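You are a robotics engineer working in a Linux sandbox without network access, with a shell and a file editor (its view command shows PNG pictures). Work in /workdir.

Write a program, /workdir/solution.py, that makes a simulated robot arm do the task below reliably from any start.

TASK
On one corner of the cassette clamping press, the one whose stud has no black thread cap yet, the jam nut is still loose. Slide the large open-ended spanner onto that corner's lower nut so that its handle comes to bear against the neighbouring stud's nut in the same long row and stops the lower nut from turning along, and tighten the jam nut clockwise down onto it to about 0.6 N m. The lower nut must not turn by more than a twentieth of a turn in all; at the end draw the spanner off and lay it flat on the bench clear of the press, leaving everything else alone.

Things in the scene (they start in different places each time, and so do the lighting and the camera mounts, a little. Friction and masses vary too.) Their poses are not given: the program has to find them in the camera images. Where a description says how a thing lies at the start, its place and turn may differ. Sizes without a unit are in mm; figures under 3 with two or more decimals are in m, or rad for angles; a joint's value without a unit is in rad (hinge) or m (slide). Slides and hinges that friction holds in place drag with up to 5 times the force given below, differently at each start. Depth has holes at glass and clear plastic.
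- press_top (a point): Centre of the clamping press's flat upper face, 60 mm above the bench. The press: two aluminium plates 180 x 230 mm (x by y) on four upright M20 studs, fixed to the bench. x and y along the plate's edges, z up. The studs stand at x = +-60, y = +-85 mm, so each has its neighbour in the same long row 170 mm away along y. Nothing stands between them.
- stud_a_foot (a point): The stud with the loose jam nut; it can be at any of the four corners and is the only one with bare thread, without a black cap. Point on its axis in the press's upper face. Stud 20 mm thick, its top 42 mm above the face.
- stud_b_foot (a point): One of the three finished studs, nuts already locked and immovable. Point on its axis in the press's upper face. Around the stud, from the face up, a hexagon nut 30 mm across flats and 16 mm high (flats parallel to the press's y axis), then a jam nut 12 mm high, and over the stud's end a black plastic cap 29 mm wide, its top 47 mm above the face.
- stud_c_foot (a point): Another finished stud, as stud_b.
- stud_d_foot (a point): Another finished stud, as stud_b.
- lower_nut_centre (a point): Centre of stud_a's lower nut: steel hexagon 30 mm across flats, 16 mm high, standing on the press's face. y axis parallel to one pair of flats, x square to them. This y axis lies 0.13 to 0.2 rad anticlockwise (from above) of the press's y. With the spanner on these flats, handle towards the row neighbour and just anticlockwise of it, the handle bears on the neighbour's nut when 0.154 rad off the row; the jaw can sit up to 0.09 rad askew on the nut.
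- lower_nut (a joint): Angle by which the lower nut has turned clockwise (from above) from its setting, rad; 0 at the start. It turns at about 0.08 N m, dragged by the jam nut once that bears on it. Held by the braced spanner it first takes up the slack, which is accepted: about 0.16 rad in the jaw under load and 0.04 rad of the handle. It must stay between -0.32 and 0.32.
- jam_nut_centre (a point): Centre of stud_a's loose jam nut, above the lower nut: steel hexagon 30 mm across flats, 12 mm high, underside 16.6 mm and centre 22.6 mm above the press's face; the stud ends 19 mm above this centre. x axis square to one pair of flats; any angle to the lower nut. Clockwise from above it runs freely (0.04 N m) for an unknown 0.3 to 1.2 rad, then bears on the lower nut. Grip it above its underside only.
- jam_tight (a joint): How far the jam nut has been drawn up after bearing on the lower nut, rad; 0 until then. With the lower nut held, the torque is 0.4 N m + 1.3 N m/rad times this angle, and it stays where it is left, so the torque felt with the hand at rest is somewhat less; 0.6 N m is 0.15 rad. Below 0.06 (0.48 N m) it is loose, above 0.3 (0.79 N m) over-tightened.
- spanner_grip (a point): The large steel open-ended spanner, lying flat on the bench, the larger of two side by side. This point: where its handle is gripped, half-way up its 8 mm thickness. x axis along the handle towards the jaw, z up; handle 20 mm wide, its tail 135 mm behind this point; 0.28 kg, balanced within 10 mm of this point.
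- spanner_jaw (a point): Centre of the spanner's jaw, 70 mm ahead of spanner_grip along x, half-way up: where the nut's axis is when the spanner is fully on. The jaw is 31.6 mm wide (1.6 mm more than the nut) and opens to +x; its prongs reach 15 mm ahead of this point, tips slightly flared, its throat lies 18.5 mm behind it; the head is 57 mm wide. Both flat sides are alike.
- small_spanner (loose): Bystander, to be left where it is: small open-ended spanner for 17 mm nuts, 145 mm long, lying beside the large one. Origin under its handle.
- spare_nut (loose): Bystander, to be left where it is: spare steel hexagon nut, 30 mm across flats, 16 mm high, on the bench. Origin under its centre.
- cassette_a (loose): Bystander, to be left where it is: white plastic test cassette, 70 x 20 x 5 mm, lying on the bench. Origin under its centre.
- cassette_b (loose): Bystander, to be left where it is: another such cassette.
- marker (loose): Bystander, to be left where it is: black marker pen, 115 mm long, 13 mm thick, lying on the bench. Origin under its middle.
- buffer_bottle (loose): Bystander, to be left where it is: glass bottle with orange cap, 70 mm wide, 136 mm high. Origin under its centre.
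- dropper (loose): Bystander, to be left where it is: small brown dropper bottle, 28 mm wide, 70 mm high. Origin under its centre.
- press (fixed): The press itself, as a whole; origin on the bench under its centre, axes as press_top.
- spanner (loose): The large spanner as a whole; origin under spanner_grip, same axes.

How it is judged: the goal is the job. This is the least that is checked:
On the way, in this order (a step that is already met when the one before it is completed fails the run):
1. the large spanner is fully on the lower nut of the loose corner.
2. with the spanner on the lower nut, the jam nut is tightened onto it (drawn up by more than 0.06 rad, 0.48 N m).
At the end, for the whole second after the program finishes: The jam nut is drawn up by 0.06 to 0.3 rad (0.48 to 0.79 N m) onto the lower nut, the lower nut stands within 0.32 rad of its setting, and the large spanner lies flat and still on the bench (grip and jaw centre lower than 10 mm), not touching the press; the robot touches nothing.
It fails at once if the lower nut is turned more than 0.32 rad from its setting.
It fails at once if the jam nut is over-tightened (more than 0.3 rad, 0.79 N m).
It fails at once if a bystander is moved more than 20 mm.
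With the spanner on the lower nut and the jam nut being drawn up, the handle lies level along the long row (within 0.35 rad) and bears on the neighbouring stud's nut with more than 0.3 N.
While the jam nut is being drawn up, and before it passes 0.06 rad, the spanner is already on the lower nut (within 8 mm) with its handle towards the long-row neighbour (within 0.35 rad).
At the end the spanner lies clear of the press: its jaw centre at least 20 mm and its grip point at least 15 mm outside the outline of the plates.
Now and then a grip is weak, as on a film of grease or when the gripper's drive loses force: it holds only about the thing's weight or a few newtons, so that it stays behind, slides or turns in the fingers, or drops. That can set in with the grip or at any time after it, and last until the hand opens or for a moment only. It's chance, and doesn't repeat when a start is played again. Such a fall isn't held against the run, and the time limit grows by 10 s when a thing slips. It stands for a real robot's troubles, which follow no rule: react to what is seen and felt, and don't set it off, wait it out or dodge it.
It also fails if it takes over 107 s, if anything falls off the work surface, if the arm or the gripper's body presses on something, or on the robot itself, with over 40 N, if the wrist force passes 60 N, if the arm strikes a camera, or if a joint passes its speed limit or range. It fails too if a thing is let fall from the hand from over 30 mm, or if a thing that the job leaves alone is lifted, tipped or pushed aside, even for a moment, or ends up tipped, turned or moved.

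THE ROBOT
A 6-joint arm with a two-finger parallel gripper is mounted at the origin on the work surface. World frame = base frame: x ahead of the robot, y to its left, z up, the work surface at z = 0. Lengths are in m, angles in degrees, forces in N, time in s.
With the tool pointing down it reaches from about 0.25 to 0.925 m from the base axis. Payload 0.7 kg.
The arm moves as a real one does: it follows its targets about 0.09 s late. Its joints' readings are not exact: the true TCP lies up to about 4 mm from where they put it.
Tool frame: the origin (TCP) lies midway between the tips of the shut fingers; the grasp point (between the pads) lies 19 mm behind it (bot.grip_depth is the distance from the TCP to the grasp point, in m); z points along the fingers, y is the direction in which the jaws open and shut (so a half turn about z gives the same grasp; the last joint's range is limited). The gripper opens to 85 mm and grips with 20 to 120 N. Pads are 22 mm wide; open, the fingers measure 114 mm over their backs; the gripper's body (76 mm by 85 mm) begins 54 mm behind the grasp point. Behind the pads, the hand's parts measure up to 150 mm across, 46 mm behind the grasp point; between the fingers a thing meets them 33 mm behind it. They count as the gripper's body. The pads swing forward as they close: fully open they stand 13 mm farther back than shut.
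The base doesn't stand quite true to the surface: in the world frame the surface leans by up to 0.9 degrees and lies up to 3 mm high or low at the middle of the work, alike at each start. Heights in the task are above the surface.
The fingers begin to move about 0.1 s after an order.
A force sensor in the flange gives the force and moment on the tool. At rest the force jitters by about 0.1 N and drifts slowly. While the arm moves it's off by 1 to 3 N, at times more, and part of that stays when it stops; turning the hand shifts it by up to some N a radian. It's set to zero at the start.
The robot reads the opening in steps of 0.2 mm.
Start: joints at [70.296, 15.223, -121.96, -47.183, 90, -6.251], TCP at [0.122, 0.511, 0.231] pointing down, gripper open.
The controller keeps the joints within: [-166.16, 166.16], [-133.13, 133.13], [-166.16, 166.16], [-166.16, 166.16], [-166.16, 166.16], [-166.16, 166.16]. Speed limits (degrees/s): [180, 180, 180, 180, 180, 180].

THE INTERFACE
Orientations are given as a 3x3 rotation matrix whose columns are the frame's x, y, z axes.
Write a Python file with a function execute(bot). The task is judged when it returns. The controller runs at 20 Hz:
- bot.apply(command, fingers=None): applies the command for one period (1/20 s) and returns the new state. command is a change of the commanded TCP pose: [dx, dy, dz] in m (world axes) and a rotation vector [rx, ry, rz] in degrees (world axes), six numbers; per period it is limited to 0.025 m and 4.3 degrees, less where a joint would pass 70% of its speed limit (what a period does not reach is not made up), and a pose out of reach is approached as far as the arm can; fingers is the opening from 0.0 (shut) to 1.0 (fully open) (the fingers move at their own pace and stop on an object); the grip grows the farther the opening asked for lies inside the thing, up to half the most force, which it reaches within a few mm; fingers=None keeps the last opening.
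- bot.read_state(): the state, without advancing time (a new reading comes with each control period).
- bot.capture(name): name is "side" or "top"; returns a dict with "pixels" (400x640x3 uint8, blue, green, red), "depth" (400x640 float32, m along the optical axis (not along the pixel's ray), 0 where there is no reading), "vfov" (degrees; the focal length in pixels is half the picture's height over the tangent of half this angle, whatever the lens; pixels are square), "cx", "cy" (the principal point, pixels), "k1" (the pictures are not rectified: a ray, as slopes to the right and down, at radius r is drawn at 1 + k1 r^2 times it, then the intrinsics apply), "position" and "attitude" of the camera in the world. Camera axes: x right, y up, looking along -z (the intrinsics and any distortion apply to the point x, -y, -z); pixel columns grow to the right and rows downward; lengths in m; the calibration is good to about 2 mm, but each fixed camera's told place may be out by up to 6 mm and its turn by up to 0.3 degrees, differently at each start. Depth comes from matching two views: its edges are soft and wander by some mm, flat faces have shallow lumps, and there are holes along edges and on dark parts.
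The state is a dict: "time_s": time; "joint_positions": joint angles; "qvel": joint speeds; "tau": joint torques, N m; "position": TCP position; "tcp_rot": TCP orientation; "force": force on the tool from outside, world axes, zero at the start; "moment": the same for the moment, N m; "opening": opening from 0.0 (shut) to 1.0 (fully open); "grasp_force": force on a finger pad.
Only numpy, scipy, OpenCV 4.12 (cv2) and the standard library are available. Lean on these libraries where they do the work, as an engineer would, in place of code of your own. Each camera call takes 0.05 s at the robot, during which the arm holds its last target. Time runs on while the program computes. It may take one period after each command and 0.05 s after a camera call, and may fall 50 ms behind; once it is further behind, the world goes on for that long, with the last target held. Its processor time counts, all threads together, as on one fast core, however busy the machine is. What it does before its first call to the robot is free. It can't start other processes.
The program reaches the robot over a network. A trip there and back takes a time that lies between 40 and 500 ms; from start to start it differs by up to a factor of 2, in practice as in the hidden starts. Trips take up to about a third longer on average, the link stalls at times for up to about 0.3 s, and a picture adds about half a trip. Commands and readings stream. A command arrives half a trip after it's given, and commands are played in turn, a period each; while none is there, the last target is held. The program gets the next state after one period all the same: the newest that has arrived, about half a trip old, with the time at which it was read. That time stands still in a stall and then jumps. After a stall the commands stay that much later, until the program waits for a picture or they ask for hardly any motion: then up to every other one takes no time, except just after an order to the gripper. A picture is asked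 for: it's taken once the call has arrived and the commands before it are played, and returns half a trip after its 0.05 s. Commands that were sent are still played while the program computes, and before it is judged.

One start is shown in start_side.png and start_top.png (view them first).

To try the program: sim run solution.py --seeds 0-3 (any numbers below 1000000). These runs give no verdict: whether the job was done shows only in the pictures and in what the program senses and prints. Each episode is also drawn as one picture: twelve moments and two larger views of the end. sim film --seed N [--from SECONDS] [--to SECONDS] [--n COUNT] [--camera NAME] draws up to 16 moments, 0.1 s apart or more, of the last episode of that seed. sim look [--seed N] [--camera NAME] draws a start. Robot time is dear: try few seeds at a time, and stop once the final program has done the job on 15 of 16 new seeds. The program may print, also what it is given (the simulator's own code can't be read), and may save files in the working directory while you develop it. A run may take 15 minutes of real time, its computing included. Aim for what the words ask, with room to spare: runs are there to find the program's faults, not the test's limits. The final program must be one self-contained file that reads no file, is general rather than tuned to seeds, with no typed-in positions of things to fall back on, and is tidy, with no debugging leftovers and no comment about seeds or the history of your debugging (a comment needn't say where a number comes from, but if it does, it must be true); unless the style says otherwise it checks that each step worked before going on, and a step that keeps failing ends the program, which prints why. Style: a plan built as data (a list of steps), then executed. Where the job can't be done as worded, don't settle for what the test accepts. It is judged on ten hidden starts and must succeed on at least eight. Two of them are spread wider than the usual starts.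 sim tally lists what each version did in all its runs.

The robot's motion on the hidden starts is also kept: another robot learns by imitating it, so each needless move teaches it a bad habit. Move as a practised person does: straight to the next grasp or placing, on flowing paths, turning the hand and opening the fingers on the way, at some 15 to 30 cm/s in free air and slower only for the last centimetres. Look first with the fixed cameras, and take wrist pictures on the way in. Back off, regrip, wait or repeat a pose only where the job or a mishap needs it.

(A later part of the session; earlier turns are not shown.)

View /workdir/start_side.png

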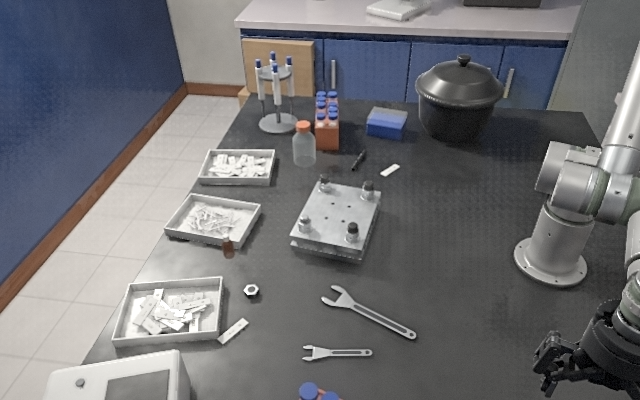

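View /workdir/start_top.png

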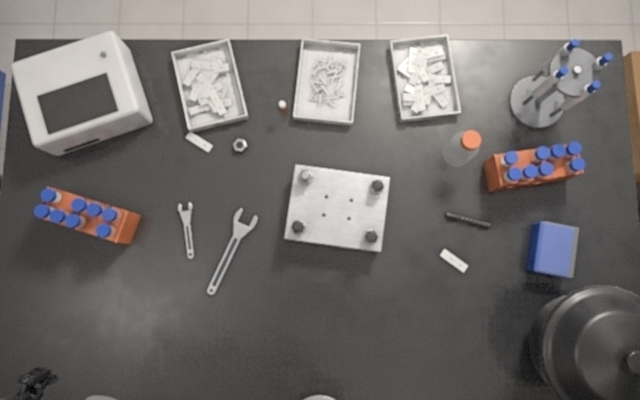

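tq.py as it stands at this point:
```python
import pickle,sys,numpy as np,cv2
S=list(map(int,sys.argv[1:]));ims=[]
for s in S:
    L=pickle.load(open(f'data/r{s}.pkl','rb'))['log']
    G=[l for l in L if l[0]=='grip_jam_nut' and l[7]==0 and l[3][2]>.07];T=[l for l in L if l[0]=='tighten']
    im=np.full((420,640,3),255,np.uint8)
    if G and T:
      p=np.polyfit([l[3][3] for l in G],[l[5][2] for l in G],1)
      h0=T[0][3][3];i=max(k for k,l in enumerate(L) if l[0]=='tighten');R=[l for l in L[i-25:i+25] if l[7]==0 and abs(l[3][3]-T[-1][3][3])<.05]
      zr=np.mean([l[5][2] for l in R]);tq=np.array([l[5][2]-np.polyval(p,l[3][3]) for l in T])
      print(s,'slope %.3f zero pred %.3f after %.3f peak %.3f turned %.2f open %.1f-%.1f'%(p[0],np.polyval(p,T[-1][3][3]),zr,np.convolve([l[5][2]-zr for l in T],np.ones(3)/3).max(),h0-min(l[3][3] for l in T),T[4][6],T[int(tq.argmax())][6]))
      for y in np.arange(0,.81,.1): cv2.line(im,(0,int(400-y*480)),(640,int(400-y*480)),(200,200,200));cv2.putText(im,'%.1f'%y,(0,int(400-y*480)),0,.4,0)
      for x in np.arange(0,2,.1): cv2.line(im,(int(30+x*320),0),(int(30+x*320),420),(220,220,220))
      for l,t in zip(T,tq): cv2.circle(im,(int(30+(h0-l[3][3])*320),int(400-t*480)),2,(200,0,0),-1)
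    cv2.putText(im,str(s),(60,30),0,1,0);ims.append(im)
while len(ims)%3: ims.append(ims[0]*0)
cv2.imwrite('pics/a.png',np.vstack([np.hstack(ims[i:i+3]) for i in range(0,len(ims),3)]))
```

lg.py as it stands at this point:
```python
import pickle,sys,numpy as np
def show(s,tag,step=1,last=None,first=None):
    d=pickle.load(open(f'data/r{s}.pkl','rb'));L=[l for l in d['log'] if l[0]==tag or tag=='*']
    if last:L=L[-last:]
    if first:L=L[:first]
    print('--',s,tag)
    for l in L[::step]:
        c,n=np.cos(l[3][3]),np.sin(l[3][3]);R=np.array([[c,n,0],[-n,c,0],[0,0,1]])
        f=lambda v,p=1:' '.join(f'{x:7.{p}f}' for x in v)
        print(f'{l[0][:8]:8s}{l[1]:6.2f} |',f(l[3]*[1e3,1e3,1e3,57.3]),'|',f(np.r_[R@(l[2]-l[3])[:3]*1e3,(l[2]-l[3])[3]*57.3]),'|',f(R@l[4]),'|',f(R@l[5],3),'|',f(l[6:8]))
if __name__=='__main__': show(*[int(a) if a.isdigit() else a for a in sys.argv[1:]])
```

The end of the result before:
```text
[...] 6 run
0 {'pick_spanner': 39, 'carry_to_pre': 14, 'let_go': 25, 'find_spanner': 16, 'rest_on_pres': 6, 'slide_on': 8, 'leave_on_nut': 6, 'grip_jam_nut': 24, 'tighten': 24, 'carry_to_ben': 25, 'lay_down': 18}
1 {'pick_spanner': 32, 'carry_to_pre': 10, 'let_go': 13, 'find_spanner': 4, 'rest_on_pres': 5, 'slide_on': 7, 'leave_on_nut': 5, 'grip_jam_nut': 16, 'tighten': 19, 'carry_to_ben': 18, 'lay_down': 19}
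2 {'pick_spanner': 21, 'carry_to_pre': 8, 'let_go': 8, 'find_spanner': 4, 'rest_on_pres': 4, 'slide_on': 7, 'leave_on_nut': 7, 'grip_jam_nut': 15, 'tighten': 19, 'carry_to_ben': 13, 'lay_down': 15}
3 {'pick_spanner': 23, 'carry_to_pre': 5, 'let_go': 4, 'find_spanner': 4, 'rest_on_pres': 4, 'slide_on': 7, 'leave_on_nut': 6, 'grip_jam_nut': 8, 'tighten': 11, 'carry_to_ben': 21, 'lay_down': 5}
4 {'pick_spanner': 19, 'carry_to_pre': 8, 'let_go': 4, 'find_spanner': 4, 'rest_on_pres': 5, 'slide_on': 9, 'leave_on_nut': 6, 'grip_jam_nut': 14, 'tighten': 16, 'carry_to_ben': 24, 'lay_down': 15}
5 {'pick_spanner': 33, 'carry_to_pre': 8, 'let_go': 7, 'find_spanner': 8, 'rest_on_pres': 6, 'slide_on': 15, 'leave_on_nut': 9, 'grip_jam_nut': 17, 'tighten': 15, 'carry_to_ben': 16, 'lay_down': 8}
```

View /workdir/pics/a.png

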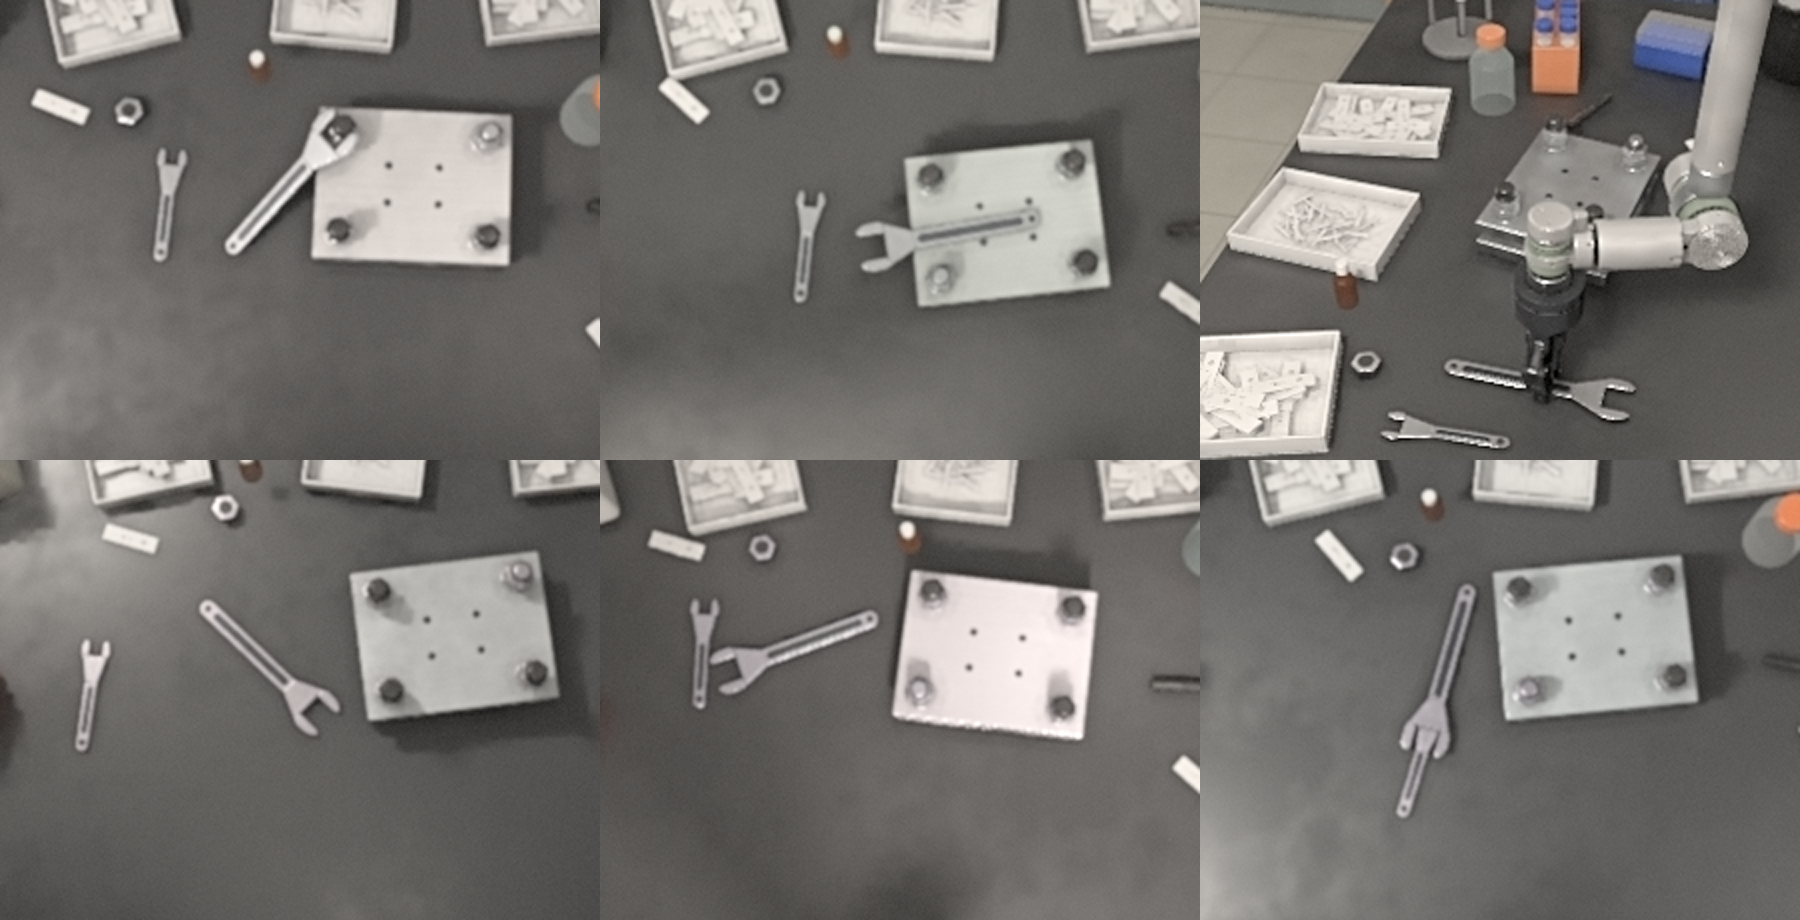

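```bash
cd /workdir; python3 tq.py 0 1 2 3 4 5; python3 lg.py 5 grip_jam_nut 3 18; python3 lg.py 5 tighten 3; sed -n '/^class Job/,$p' solution.py
```

View /workdir/pics/a.png

```text
0 slope 0.047 zero pred -0.121 after -0.137 peak 0.640 turned 1.22 open 29.8-29.6
1 slope -0.008 zero pred -0.000 after -0.056 peak 0.630 turned 0.78 open 30.5-30.5
2 slope 0.014 zero pred -0.035 after -0.029 peak 0.669 turned 0.75 open 30.5-30.5
3 slope 0.014 zero pred -0.033 after -0.011 peak 0.641 turned 1.36 open 28.4-28.2
4 slope 0.031 zero pred -0.081 after -0.090 peak 0.615 turned 1.52 open 28.2-28.2
5 slope 0.056 zero pred -0.124 after -0.221 peak 0.705 turned 1.35 open 29.6-29.4
-- 5 grip_jam_nut
grip_jam 27.61 |   497.3    -3.2    79.4    13.6 |    -0.2    -0.3    -0.3    -0.0 |     3.4    -2.1    -0.0 |  -0.122  -0.180  -0.052 |    40.6     0.0
grip_jam 27.77 |   497.1    -2.5    79.4    13.7 |    -0.2    -1.0    -0.3    -0.1 |     1.6     4.3     6.4 |   1.200   0.068  -0.056 |    38.1     3.2
grip_jam 27.92 |   496.9    -0.9    79.4    13.8 |    -0.4    -0.2    -0.3    -0.1 |     0.1    12.1    11.7 |   2.654   0.443  -0.036 |    34.3     6.8
grip_jam 28.06 |   496.8    -0.2    79.3    13.7 |    -0.4     0.8    -0.2    -0.1 |     1.5     3.3     5.1 |   0.894  -0.019  -0.046 |    33.8     2.5
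grip_jam 28.22 |   496.2     0.4    79.2    13.6 |     0.0     0.1    -0.1    -0.0 |     2.8    -2.1     0.1 |  -0.164  -0.174  -0.038 |    33.6     0.0
grip_jam 28.36 |   496.1     0.6    79.2    13.6 |     0.1    -0.2    -0.1     0.0 |     2.1    -2.5     1.9 |  -0.230  -0.008  -0.098 |    31.7     8.2
-- 5 tighten
tighten  28.52 |   496.2     0.6    79.4    13.6 |    -0.1    -0.1    -0.2    -2.0 |    -2.3    -1.1     9.9 |   0.086   0.744  -0.084 |    29.6    60.3
tighten  28.66 |   496.2     0.6    79.4    13.4 |    -0.3    -0.1    -0.1    -7.8 |    -2.1    -1.2     9.3 |   0.068   0.755  -0.004 |    29.6    59.8
tighten  28.82 |   496.2     0.5    79.4     8.2 |    -0.5     0.0     0.0    -7.0 |    -2.3    -2.7    10.1 |  -0.219   0.622   0.010 |    29.6    59.7
tighten  28.97 |   496.2     0.4    79.4     3.3 |    -0.6     0.0     0.1    -7.8 |     0.5    -4.0     7.3 |  -0.444   0.260  -0.010 |    29.6    59.5
tighten  29.12 |   496.2     0.3    79.4    -2.0 |    -0.7    -0.0     0.2    -7.4 |     2.5    -4.3     5.7 |  -0.615   0.016  -0.049 |    29.6    59.5
tighten  29.25 |   496.1     0.2    79.5    -6.5 |    -0.7    -0.1     0.3    -7.6 |     3.3    -4.0     6.7 |  -0.717  -0.123  -0.070 |    29.6    59.5
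tighten  29.40 |   496.1     0.0    79.5   -11.6 |    -0.7    -0.3     0.4    -8.1 |     4.6    -6.5     6.2 |  -0.902  -0.238  -0.068 |    29.6    59.5
tighten  29.56 |   496.1    -0.1    79.4   -16.8 |    -0.6    -0.4     0.4    -7.7 |     5.0    -5.8     7.1 |  -0.969  -0.298  -0.084 |    29.6    59.5
tighten  29.71 |   496.0    -0.2    79.4   -21.8 |    -0.5    -0.6     0.5    -7.6 |     4.7    -6.8     7.3 |  -1.087  -0.405  -0.096 |    29.6    59.5
tighten  29.86 |   496.0    -0.3    79.4   -27.0 |    -0.4    -0.8     0.6    -7.5 |     6.0    -7.3     7.5 |  -1.212  -0.513  -0.104 |    29.6    59.6
tighten  30.02 |   495.9    -0.4    79.5   -32.1 |    -0.2    -1.0     0.7    -7.6 |     7.7    -6.6     5.3 |  -1.170  -0.791  -0.133 |    29.6    59.4
tighten  30.17 |   495.8    -0.5    79.5   -37.3 |     0.1    -1.2     0.7    -7.2 |    10.1    -6.6     3.4 |  -1.227  -1.058  -0.149 |    29.6    59.3
tighten  30.31 |   495.7    -0.6    79.5   -41.8 |     0.4    -1.3     0.7    -8.0 |     9.9    -5.7     3.7 |  -1.201  -1.161   0.190 |    29.4    59.0
tighten  30.47 |   495.7    -0.7    79.5   -47.3 |     0.8    -1.5     0.7    -7.3 |    10.3    -5.1     4.1 |  -1.186  -1.299   0.194 |    29.4    58.9
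tighten  30.62 |   495.6    -0.7    79.5   -51.9 |     1.2    -1.6     0.8    -7.4 |    11.5    -5.7     4.1 |  -1.284  -1.444   0.288 |    29.4    58.9
tighten  30.77 |   495.5    -0.8    79.5   -56.9 |     1.7    -1.7     0.8    -4.7 |    11.8    -4.5     3.7 |  -1.237  -1.571   0.361 |    29.4    58.9
tighten  30.91 |   495.4    -0.9    79.5   -60.4 |     2.0    -1.7     0.8    -3.2 |    10.6    -2.9     3.0 |  -0.798  -1.208   0.392 |    29.4    59.0
tighten  31.07 |   495.3    -1.0    79.6   -62.1 |     2.3    -1.7     0.8    -1.5 |     9.3    -1.6     2.8 |  -0.491  -0.967   0.443 |    29.4    59.1
tighten  31.22 |   495.1    -1.1    79.7   -63.3 |     2.4    -1.5     0.6    -0.7 |     7.5     4.7    -5.0 |   0.777  -0.671   0.481 |    29.4    59.6
tighten  31.36 |   495.0    -1.2    79.8   -63.6 |     2.4    -1.4     0.6    -0.3 |     5.3     9.3    -9.0 |   1.546  -0.295   0.490 |    29.4    59.9
tighten  31.52 |   494.9    -1.1    79.7   -63.7 |     2.6    -1.3     0.7    -0.2 |     2.6     9.2   -11.0 |   1.526   0.360   0.145 |    30.8    25.4
tighten  31.67 |   494.7    -2.4    80.3   -63.9 |     1.5    -0.5     0.0    -0.0 |     6.0     0.7    -0.8 |   0.052  -0.341  -0.213 |    46.0     0.0
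class Job:
    """What is known about the scene, and the actions that the plan is made of."""

    def __init__(self, bot):
        self.bot, self.start, self.arm = bot, bot.read_state(), None
        self.spanner = None         # where it lies, when it is not in the hand
        self.spanner_z = 0.0        # height of its underside at the grip point
        self.awkward = False        # it lies, or is held, in a way that will not do for sliding it on
        self.in_hand = None         # its pose in the hand
        self.released = None        # where the fingers let go of it after a mishap
        self.level_known = False    # the surface under it has just been touched
        self.torque = 0.0           # the most that the jam nut has been given
        self.tight = self.finished = False

    # ---- geometry

    def on_nut(self, swing, back=0.0, aside=0.0):
        """The spanner's pose with its handle `swing` off the row and its jaw `back` from the stud."""
        return compose(np.r_[self.stud, self.row + swing], np.r_[-JAW - back, aside, 0])

    def hand_for(self, spanner, z, near_heading=None):
        """The hand pose that puts the held spanner at a pose, its underside at z."""
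        hand = compose(spanner, inverse(self.in_hand))
        near = self.arm.target[3] if near_heading is None else near_heading
        return np.r_[hand[:2], z + TIP_GAP, near + wrap(hand[2] - near)]

    def held_at(self, hand):
        return compose(flat(hand), self.in_hand)

    def over_press(self):
        return bool((abs(place(inverse(self.press), self.arm.pose[:2])) < PLATE + 10 * MM).all())

    def at_rest(self):
        """Whether the spanner lies flat on the bench, clear of the press and of everything else."""
        body = place(self.spanner, OUTLINE)
        outside = (abs(place(inverse(self.press), np.r_[body, [self.spanner[:2]]])) - PLATE).max(1)
        return self.spanner_z == 0 and outside.min() > 15 * MM and self.clutter.room(body).min() > 0

    def finger_room(self, grip, opening):
        """How far the open fingers would stay from the studs, or from the things on the bench."""
        pads = grid((-0.011, 0.011), (opening / 2, opening / 2 + FINGER), 3.6 * MM).reshape(-1, 2)
        pads = place(grip, np.r_[pads, -pads])
        if self.spanner_z > FACE - 10 * MM:
            return np.linalg.norm(pads[:, None] - place(self.press, STUDS), axis=-1).min() - 18 * MM
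        return self.clutter.room(pads).min()

    def choose_grip(self):
        """A grip on the handle and an opening that leave the fingers room; at the balance point if possible."""
        choices = [(np.r_[GRIP + along * MM, 0, 0], opening * MM)
                   for along in (0, -15, -30, -45, -60) for opening in (45, 33)]
        return max(choices, key=lambda c: min(self.finger_room(compose(self.spanner, c[0]), c[1]), 6 * MM))

    def lift_off(self, z):
        """Legs that take the spanner up to z, first drawing the jaw off a nut if it is round one."""
        spanner, low = self.held_at(self.arm.target), self.spanner_z + 4 * MM
        studs = place(inverse(spanner), place(self.press, STUDS)) - [JAW, 0]
        ahead = studs[np.argmin(np.linalg.norm(studs, axis=1))]
        if self.spanner_z < FACE - 10 * MM or np.linalg.norm(ahead) > STAND_OFF - 2 * MM:
            return [(self.hand_for(spanner, z), FAST)]
        loose = compose(spanner, np.r_[-2 * MM, 0, 0])
        off = compose(spanner, np.r_[min(ahead[0] - 20 * MM, -2 * MM), 0, 0])
        clear = compose(spanner, np.r_[ahead[0] - STAND_OFF - 2 * MM, 0, 0])
        if np.linalg.norm(clear[:2] - self.on_nut(SWING_BEAR, STAND_OFF)[:2]) < 8 * MM:
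            clear = self.on_nut(SWING_CLEAR, STAND_OFF + 2 * MM)
        return [(self.hand_for(loose, low), 0.03), (self.hand_for(off, low), 0.06),
                (self.hand_for(clear, low), 0.07), (self.hand_for(clear, low + 8 * MM), 0.07),
                (self.hand_for(clear, z), 0.2)]

    # ---- looking

    def survey(self):
        self.top, self.side = Camera(self.bot, "top"), Camera(self.bot, "side")
        seen, score = find_on_bench(self.top)
        if score < 0.65:
            raise Mishap("the large spanner is not in view")
        # Each camera is a few mm out; half-way between their two opinions is nearer the truth.
        other, score = SPANNER.align(self.side, seen, THICK, (22, 22))
        other = other if score > 0.65 else seen
        self.spanner = (seen + other) / 2
        self.top.shift(compose(self.spanner, inverse(seen)))
        self.side.shift(compose(self.spanner, inverse(other)))
        self.press = find_press(self.top)
        corner = find_bare_stud(self.top, self.press)
        self.stud = place(self.press, corner)
        self.row = self.press[2] + np.sign(corner[1]) * np.pi / 2
        self.clutter = Clutter(self.top, self.spanner)
        bench = (self.top.bench + self.side.bench) / 2
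        level = bench @ np.r_[(self.spanner[:2] + self.press[:2]) / 2, 1]
        bench_z = bench[2] - level + np.clip(level, -3 * MM, 3 * MM)
        self.arm = Arm(self.bot, self.start, lean_of(bench), bench_z)
        self.lookout = self.arm.target

    def sight_spanner(self):
        """See the held spanner with the camera that saw the press, so that the camera's error drops out."""
        arm = self.arm
        self.top.look()
        arm.read(self.bot.read_state())
        expected = self.held_at(arm.pose)
        seen = find_tail(self.top, expected, arm.pose[2] - TIP_GAP + THICK)
        if seen is None:
            raise Mishap("the spanner does not sit level in the hand")
        # The camera's offset shows directly across the handle; along it, it adds to the shift in the
        # hand that the same offset caused when the spanner was picked.
        error = seen[:2] - expected[:2]
        along, across = unit(expected[2]), unit(expected[2] + np.pi / 2)
        rows = np.array([across, along - unit(self.spanner[2])])
        offset = np.linalg.solve(rows.T @ rows + 0.1 * np.eye(2), rows.T @ [error @ across, error @ along])
        correction = -np.r_[across * (error @ across) + along * (offset @ along), 0]
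        self.top.shift(correction)
        self.side.shift(correction)
        self.stud, self.press = self.stud + correction[:2], self.press + correction
        self.in_hand = compose(inverse(flat(arm.pose)), seen + correction)

    def find_spanner_again(self):
        self.level_known = False
        if not self.find_under_hand():
            self.find_from_afar()
        self.finished = self.tight and self.at_rest() and self.arm.target[2] > 0.05

    def find_under_hand(self):
        """Whether the spanner still lies flat where the fingers let go of it, low over the bench or the press."""
        expected, self.released = self.released, None
        if expected is None:
            return False
        if self.over_press():
            self.top.look()
            seen = find_tail(self.top, expected, FACE + THICK)
        else:
            self.side.look()
            seen, score = SPANNER.align(self.side, expected, THICK, (22, 10))
            seen = seen if score > 0.7 else None
        if seen is not None:
            self.spanner, self.spanner_z, self.awkward = seen, FACE * self.over_press(), False
        return seen is not None

    def find_from_afar(self):
        """Move out of the top camera's view and see where the spanner has got to."""
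        arm = self.arm
        arm.glide((at_height(arm.target, max(arm.target[2], CARRY_Z)), FAST), (self.lookout, FAST))
        self.top.look()
        self.spanner, score = find_on_bench(self.top)
        z = 0.0
        if score < 0.8:
            other, other_score = find_at_press(self.top, self.press)
            if other_score > max(score, 0.6):
                self.spanner, z = other, FACE
            elif score < 0.6:
                raise Mishap("the spanner is not in view")
        xs, heights = handle_profile(self.top, self.spanner, z + THICK, (-0.12, 0.04))
        slope, grip_top = siegelslopes(heights.compressed(), xs[~np.ma.getmaskarray(heights)])
        self.awkward = abs(slope) > 0.08 or abs(grip_top - THICK - z) > 9 * MM
        self.spanner_z = max(grip_top - THICK, MM) if self.awkward else z
        if self.awkward:
            sight_line = self.spanner[:2] - self.top.origin[:2]
            self.spanner[:2] -= sight_line * (self.spanner_z - z) / (self.top.origin[2] - z)

    # ---- handling the spanner

    def pick_spanner(self):
        arm, z = self.arm, self.spanner_z
        where, opening = self.choose_grip()
        grip = compose(self.spanner, where)
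        goal = grip if self.tight else self.on_nut(SWING_CLEAR, STAND_OFF)
        grip, self.press_heading = min(
            ((g, h[2]) for g in equivalents(grip, np.pi)
             for h in equivalents(goal + [0, 0, g[2] - grip[2]], 2 * np.pi)),
            key=lambda way: abs(way[0][2] - arm.target[3]) + 2 * abs(way[1] - way[0][2]))
        above = OVER_STUDS + 10 * MM if z else 0.1
        legs = [(at_height(arm.target, OVER_STUDS), 0.15)] if arm.target[2] < OVER_STUDS else []
        legs += [(at_height(grip, above), FAST), (at_height(grip, z + 25 * MM), 0.17)]
        if (abs(at_height(grip, z) - arm.target) < [25 * MM, 25 * MM, 20 * MM, 0.1]).all():
            legs = []       # the fingers already stand astride the handle
        arm.glide(*legs, (at_height(grip, z + TIP_GAP), 0.08), opening=opening)
        if self.awkward:
            touch = arm.touch_down(6 * MM)
            z = arm.target[2] if touch is None else touch + pad_setback(opening)
        elif not self.level_known:
            touch = arm.touch_down(17 * MM)
            if touch is None:
                raise Mishap("the fingers did not meet the surface under the spanner")
            arm.rezero_height(touch + pad_setback(opening) - z)
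        if not arm.close_on_handle(opening, z + TIP_GAP):
            arm.hold(0.3, 33 * MM)
            if not arm.close_on_handle(33 * MM, z + TIP_GAP):
                raise Mishap("the grip on the handle is weak")
        if abs(arm.opening - HANDLE) > 5 * MM:
            raise Mishap(f"the fingers closed to {arm.opening / MM:.0f} mm, not on the handle")
        self.in_hand = compose(inverse(grip), self.spanner)
        self.awkward |= where[0] < GRIP

    def carry_to_press(self):
        if self.awkward:
            self.arm.glide(*self.lift_off(CARRY_Z), grip=FIRM)
            raise Mishap("the spanner has to be taken afresh from the bench")
        hover = self.hand_for(self.on_nut(SWING_CLEAR, STAND_OFF), OVER_STUDS, self.press_heading)
        self.arm.glide(*self.lift_off(CARRY_Z), (hover, FAST), grip=FIRM, blend=0.5)
        self.arm.hold(0.15)

    def rest_on_press(self):
        """Come down behind the nut until the spanner lies on the face, which gives the face's true height."""
        arm = self.arm
        clear, lined_up = self.on_nut(SWING_CLEAR, STAND_OFF), self.on_nut(SWING_ENTER, STAND_OFF - 4 * MM)
        arm.glide((self.hand_for(clear, CAP_TOP), NEAR), (self.hand_for(clear, FACE + 14 * MM), NEAR),
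                  (self.hand_for(lined_up, FACE + 2.5 * MM), 0.05), grip=FIRM, blend=0.35)
        touch = arm.touch_down(10 * MM)
        if touch is None or touch > FACE + TIP_GAP + 4.5 * MM:
            raise Mishap("the spanner does not come down flat on the press")
        arm.rezero_height(touch - FACE - TIP_GAP)

    def slide_on(self):
        """Push the jaw on, just above the face and giving way sideways, until the throat meets the nut."""
        arm, z, entry = self.arm, FACE + SLIDE_GAP, 26 * MM
        arm.glide((self.hand_for(self.on_nut(SWING_ENTER, entry), z), NEAR), grip=FIRM, blend=0.15)
        arm.hold(1.0, until=lambda: arm.pose[2] > arm.target[2] - 1.3 * MM)
        along, across = unit(self.row + SWING_ENTER), unit(self.row + SWING_ENTER + np.pi / 2)
        back, aside, zero = entry, 0.0, arm.wrench
        for _ in range(round(9 / PERIOD)):
            gap = (self.stud - place(self.held_at(arm.pose), [JAW, 0])) @ along
            force, twist = arm.side_force(zero), arm.wrench[5] - zero[5]
            resistance = -force @ along
            if gap < 2.5 * MM and (resistance > 1.5 or gap < -1.5 * MM):
                self.spanner = self.on_nut(SWING_BEAR - 0.003, gap + 0.5 * MM, aside)
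                return
            if abs(aside) > 7 * MM or resistance > 20 or not arm.holding(FIRM):
                break
            if resistance > 4 and abs(twist) > 0.06:
                # A prong has caught on the nut, and the twist tells which: ease off and step aside.
                back = max(back, min(gap - 1.2 * MM, back + 0.02 * PERIOD))
                aside += np.sign(twist) * 0.003 * PERIOD
            else:
                # The target leads the reading by little where the prongs or the throat may meet the nut.
                free = gap < 16 * MM and resistance < 2
                limit = max(gap - 8 * MM, 0.0) if free else min(gap, entry) - 3.5 * MM
                back -= np.clip(back - limit, 0.004 * PERIOD, 0.025 * PERIOD)
                aside += force @ across * 0.5 * MM * PERIOD
            swing = np.interp(back, [0, 15 * MM], [SWING_BEAR + 0.005, SWING_ENTER])
            arm.send(self.hand_for(self.on_nut(swing, back, aside), z))
        raise Mishap("the jaw does not go onto the nut")

    def leave_on_nut(self):
        """Put the spanner down with its handle against the neighbour's nut, let go, and see that it is on."""
        arm = self.arm
        arm.glide((self.hand_for(self.spanner, FACE), NEAR), blend=0.15)
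        arm.hold(0.25, 36 * MM)
        self.in_hand, self.spanner_z, self.level_known = None, FACE, True
        self.top.look()
        seat = self.on_nut(SWING_BEAR)
        seen = find_tail(self.top, seat, FACE + THICK)
        if seen is None or (abs(place(inverse(seat), seen[:2])) > [3 * MM, 6 * MM]).any():
            raise Mishap("the spanner is not fully on the nut")

    def carry_to_bench(self):
        lift = self.lift_off(OVER_STUDS + 10 * MM if self.level_known else CARRY_Z)
        top = lift[-1][0]
        rest = self.hand_for(self.clutter.resting_place(self.held_at(top), top[3]), top[2])
        low = [(at_height(rest, 0.1), FAST)] if self.awkward else [(at_height(rest, 0.03), FAST)]
        self.arm.glide(*lift, (rest, FAST), *low, (at_height(rest, TIP_GAP + 3 * MM), 0.05 if self.awkward else 0.08),
                       grip=FIRM, blend=0.4)

    def lay_down(self):
        arm = self.arm
        touch = arm.touch_down(10 * MM)
        self.spanner, self.spanner_z, self.in_hand = self.held_at(arm.target), 0.0, None
        arm.send(at_height(arm.target, arm.pose[2] if touch is None else touch), 36 * MM)
        arm.hold(0.25)
        arm.glide((at_height(arm.target, 0.09), FAST))

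    def check_rest(self):
        self.side.look()
        self.spanner, score = SPANNER.align(self.side, self.spanner, THICK, (20, 20))
        if score < 0.65 or not self.at_rest():
            raise Mishap("the spanner is not where it was laid")

    def let_go(self):
        """Empty the hand: a spanner that is still aloft is first laid on the bench, level or not."""
        arm = self.arm
        arm.hold(1.0, until=lambda: np.linalg.norm(arm.pose[:3] - arm.target[:3]) < 3 * MM)
        if self.in_hand is not None and arm.holding(1) and arm.pose[2] > FACE * self.over_press() + 15 * MM:
            # A weak grip has no time to lose; in a firm one the spanner may hang aslant.
            height = 0.21 if arm.holding(FIRM) else max(arm.target[2], OVER_STUDS + 5 * MM)
            rest = self.hand_for(self.clutter.resting_place(self.held_at(arm.target), arm.target[3]), height)
            with suppress(Mishap):
                arm.glide((at_height(arm.target, rest[2]), FAST), (rest, FAST), (at_height(rest, 0.1), FAST),
                          (at_height(rest, TIP_GAP + 3 * MM), 0.06), grip=1)
                arm.touch_down(10 * MM)
        if self.in_hand is not None and arm.holding(1):
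            self.released = self.held_at(arm.target)
        arm.hold(0.3, max(arm.opening + 4 * MM, 33 * MM))
        self.in_hand = None

    # ---- the jam nut

    def grip_jam_nut(self):
        """Close along the handle's line, where the stud's place is least sure, and give way to the nut."""
        arm, opening = self.arm, 52 * MM
        grip = max(equivalents(np.r_[self.stud, self.row + SWING_BEAR + np.pi / 2], np.pi),
                   key=lambda g: wrist_allows(g - [0, 0, LONGEST_STROKE]) - abs(g[2] - arm.target[3]) / 100)
        low = at_height(grip, JAM_UNDERSIDE + 2.5 * MM)
        if np.linalg.norm(arm.target[:2] - grip[:2]) > 10 * MM:
            arm.glide((at_height(arm.target, OVER_STUDS), 0.17), (at_height(grip, OVER_STUDS), FAST),
                      (low, 0.08), opening=opening)
        else:
            arm.glide((np.r_[arm.target[:2], low[2:]], NEAR), opening=opening)
        arm.hold(1.0, until=lambda: (abs(arm.pose - arm.target) < [1, 1, 2.5 * MM, 0.03]).all())
        self.zero = arm.felt()
        closing, off_centre, centred = unit(grip[2] + np.pi / 2), 0.0, False
        for _ in range(round(5 / PERIOD)):
            push = arm.side_force(self.zero) @ closing
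            if not centred and (abs(push) > 3 or arm.opening < NUT_CORNERS):
                # One finger arrives first; the opening at that moment tells how far off centre the hand is.
                if abs(push) > 3:
                    off_centre = np.sign(push) * max(arm.opening - NUT_FLATS - 1.5 * MM, 0) / 2 + push / STIFFNESS
                centred = True
            step = np.clip(off_centre, -0.8 * MM, 0.8 * MM)
            off_centre -= step
            if not step:
                opening = max(opening - 0.03 * PERIOD, 0 if centred else min(opening, arm.opening - 6 * MM))
            arm.send(arm.target + np.r_[step * closing, 0, 0], opening)
            if arm.squeeze > FIRM or opening == 0:
                break
        if not 24 * MM < arm.opening < 36 * MM:
            raise Mishap(f"the fingers closed to {arm.opening / MM:.0f} mm, not on the jam nut")

    def yielded(self, target):
        """A target moved a little the way that the nut pushes the fingers."""
        lift = np.clip(self.arm.wrench[2] - self.zero[2] - 3, 0, 15) * (target[2] < JAM_UNDERSIDE + 4 * MM)
        return target + np.r_[self.arm.side_force(self.zero) * 0.3, lift * 0.15, 0] * MM * PERIOD

    def tighten(self):
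        """Turn clockwise, the target never farther ahead of the reading than the missing torque allows."""
        arm, start = self.arm, self.arm.target[3]
        zero, recent, peak, turned = self.zero[5], deque(maxlen=3), 0.0, 0.0
        trouble = "the jam nut turns too slowly"
        for _ in range(round(20 / PERIOD)):
            wander = 0.09 * abs(start - arm.pose[3] - turned)
            turned = start - arm.pose[3]
            recent.append(arm.wrench[5] - zero)
            peak = max(peak, np.median(recent))
            if peak > TORQUE - 0.015:
                trouble = None
                break
            if turned > LONGEST_STROKE or not wrist_allows(arm.target) or arm.squeeze < FIRM - 10:
                trouble = "the fingers slip on the jam nut"
                break
            if peak < 0.18:
                # The sensor's zero wanders slowly as the wrist turns; the free run shows which way.
                zero += np.clip(0.3 * (np.median(recent) - TORQUE_FREE), -wander, wander)
            lead = (TORQUE + 0.01 - max(peak, self.torque, TORQUE_KNEE)) / TORQUE_PER_RAD
            heading = np.clip(arm.pose[3] - max(lead, 0.02), arm.target[3] - 0.7 * PERIOD, arm.target[3])
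            arm.send(self.yielded(np.r_[arm.target[:3], heading]), 0.0)
        arm.hold(0.1)
        loaded = max(arm.felt()[5], zero + peak)
        arm.hold(1.5, 46 * MM, until=lambda: arm.opening > 38 * MM)
        arm.hold(0.1)
        self.torque = max(self.torque, loaded - np.mean(list(arm.wrenches)[-3:], 0)[5])
        self.tight = self.torque > TORQUE - 0.08
        if not self.tight:
            raise Mishap(trouble or "the jam nut is not tight yet")
        print(f"jam nut tightened to {self.torque:.2f} N m")


# ---------------------------------------------------------------- the plan

# After a mishap, the actions in `mend` are carried out and the plan goes on from the step `resume`.
Step = namedtuple("Step", "name action mend resume")
FIND_AGAIN = (Job.let_go, Job.find_spanner_again)

PLAN = [
    Step("survey", Job.survey, (), "survey"),
    Step("pick the spanner", Job.pick_spanner, FIND_AGAIN, "pick the spanner"),
    Step("carry it to the press", Job.carry_to_press, FIND_AGAIN, "pick the spanner"),
    Step("sight it", Job.sight_spanner, FIND_AGAIN, "pick the spanner"),
    Step("rest it on the press", Job.rest_on_press, FIND_AGAIN, "pick the spanner"),
    Step("slide it on", Job.slide_on, FIND_AGAIN, "pick the spanner"),
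    Step("leave it on the nut", Job.leave_on_nut, FIND_AGAIN, "pick the spanner"),
    Step("grip the jam nut", Job.grip_jam_nut, (), "grip the jam nut"),
    Step("tighten", Job.tighten, (), "grip the jam nut"),
    Step("take the spanner again", Job.pick_spanner, FIND_AGAIN, "take the spanner again"),
    Step("draw it off", Job.carry_to_bench, FIND_AGAIN, "take the spanner again"),
    Step("lay it down", Job.lay_down, FIND_AGAIN, "take the spanner again"),
    Step("check it", Job.check_rest, FIND_AGAIN, "take the spanner again"),
]


def execute(bot):
    job, names, failures = Job(bot), [step.name for step in PLAN], Counter()
    index = 0
    while index < len(PLAN) and not job.finished:
        step = PLAN[index]
        try:
            step.action(job)
            index += 1
        except Mishap as mishap:
            print(f"{step.name}: {mishap}")
            failures[step.name] += 1
            try:
                for action in step.mend:
                    action(job)
            except Mishap as second:
                print(f"giving up: {second}")
                return
            if failures[step.name] >= ATTEMPTS and not job.finished:
                print(f"giving up: '{step.name}' keeps failing")
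                return
            index = names.index(step.resume)
    print("done")
```

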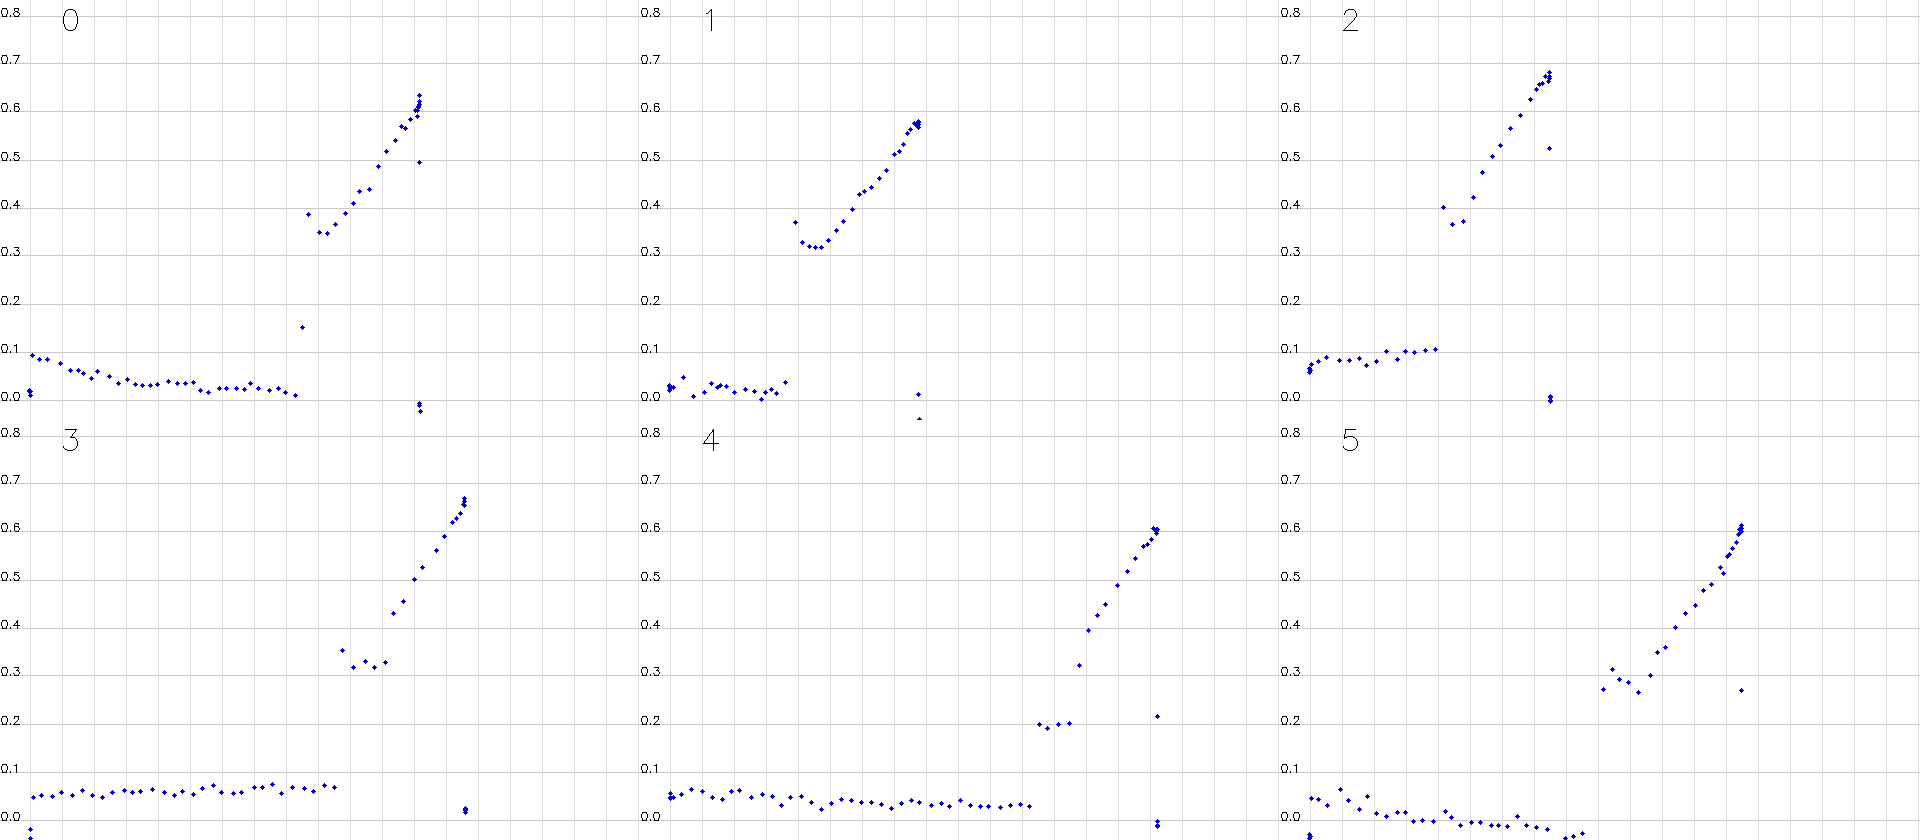

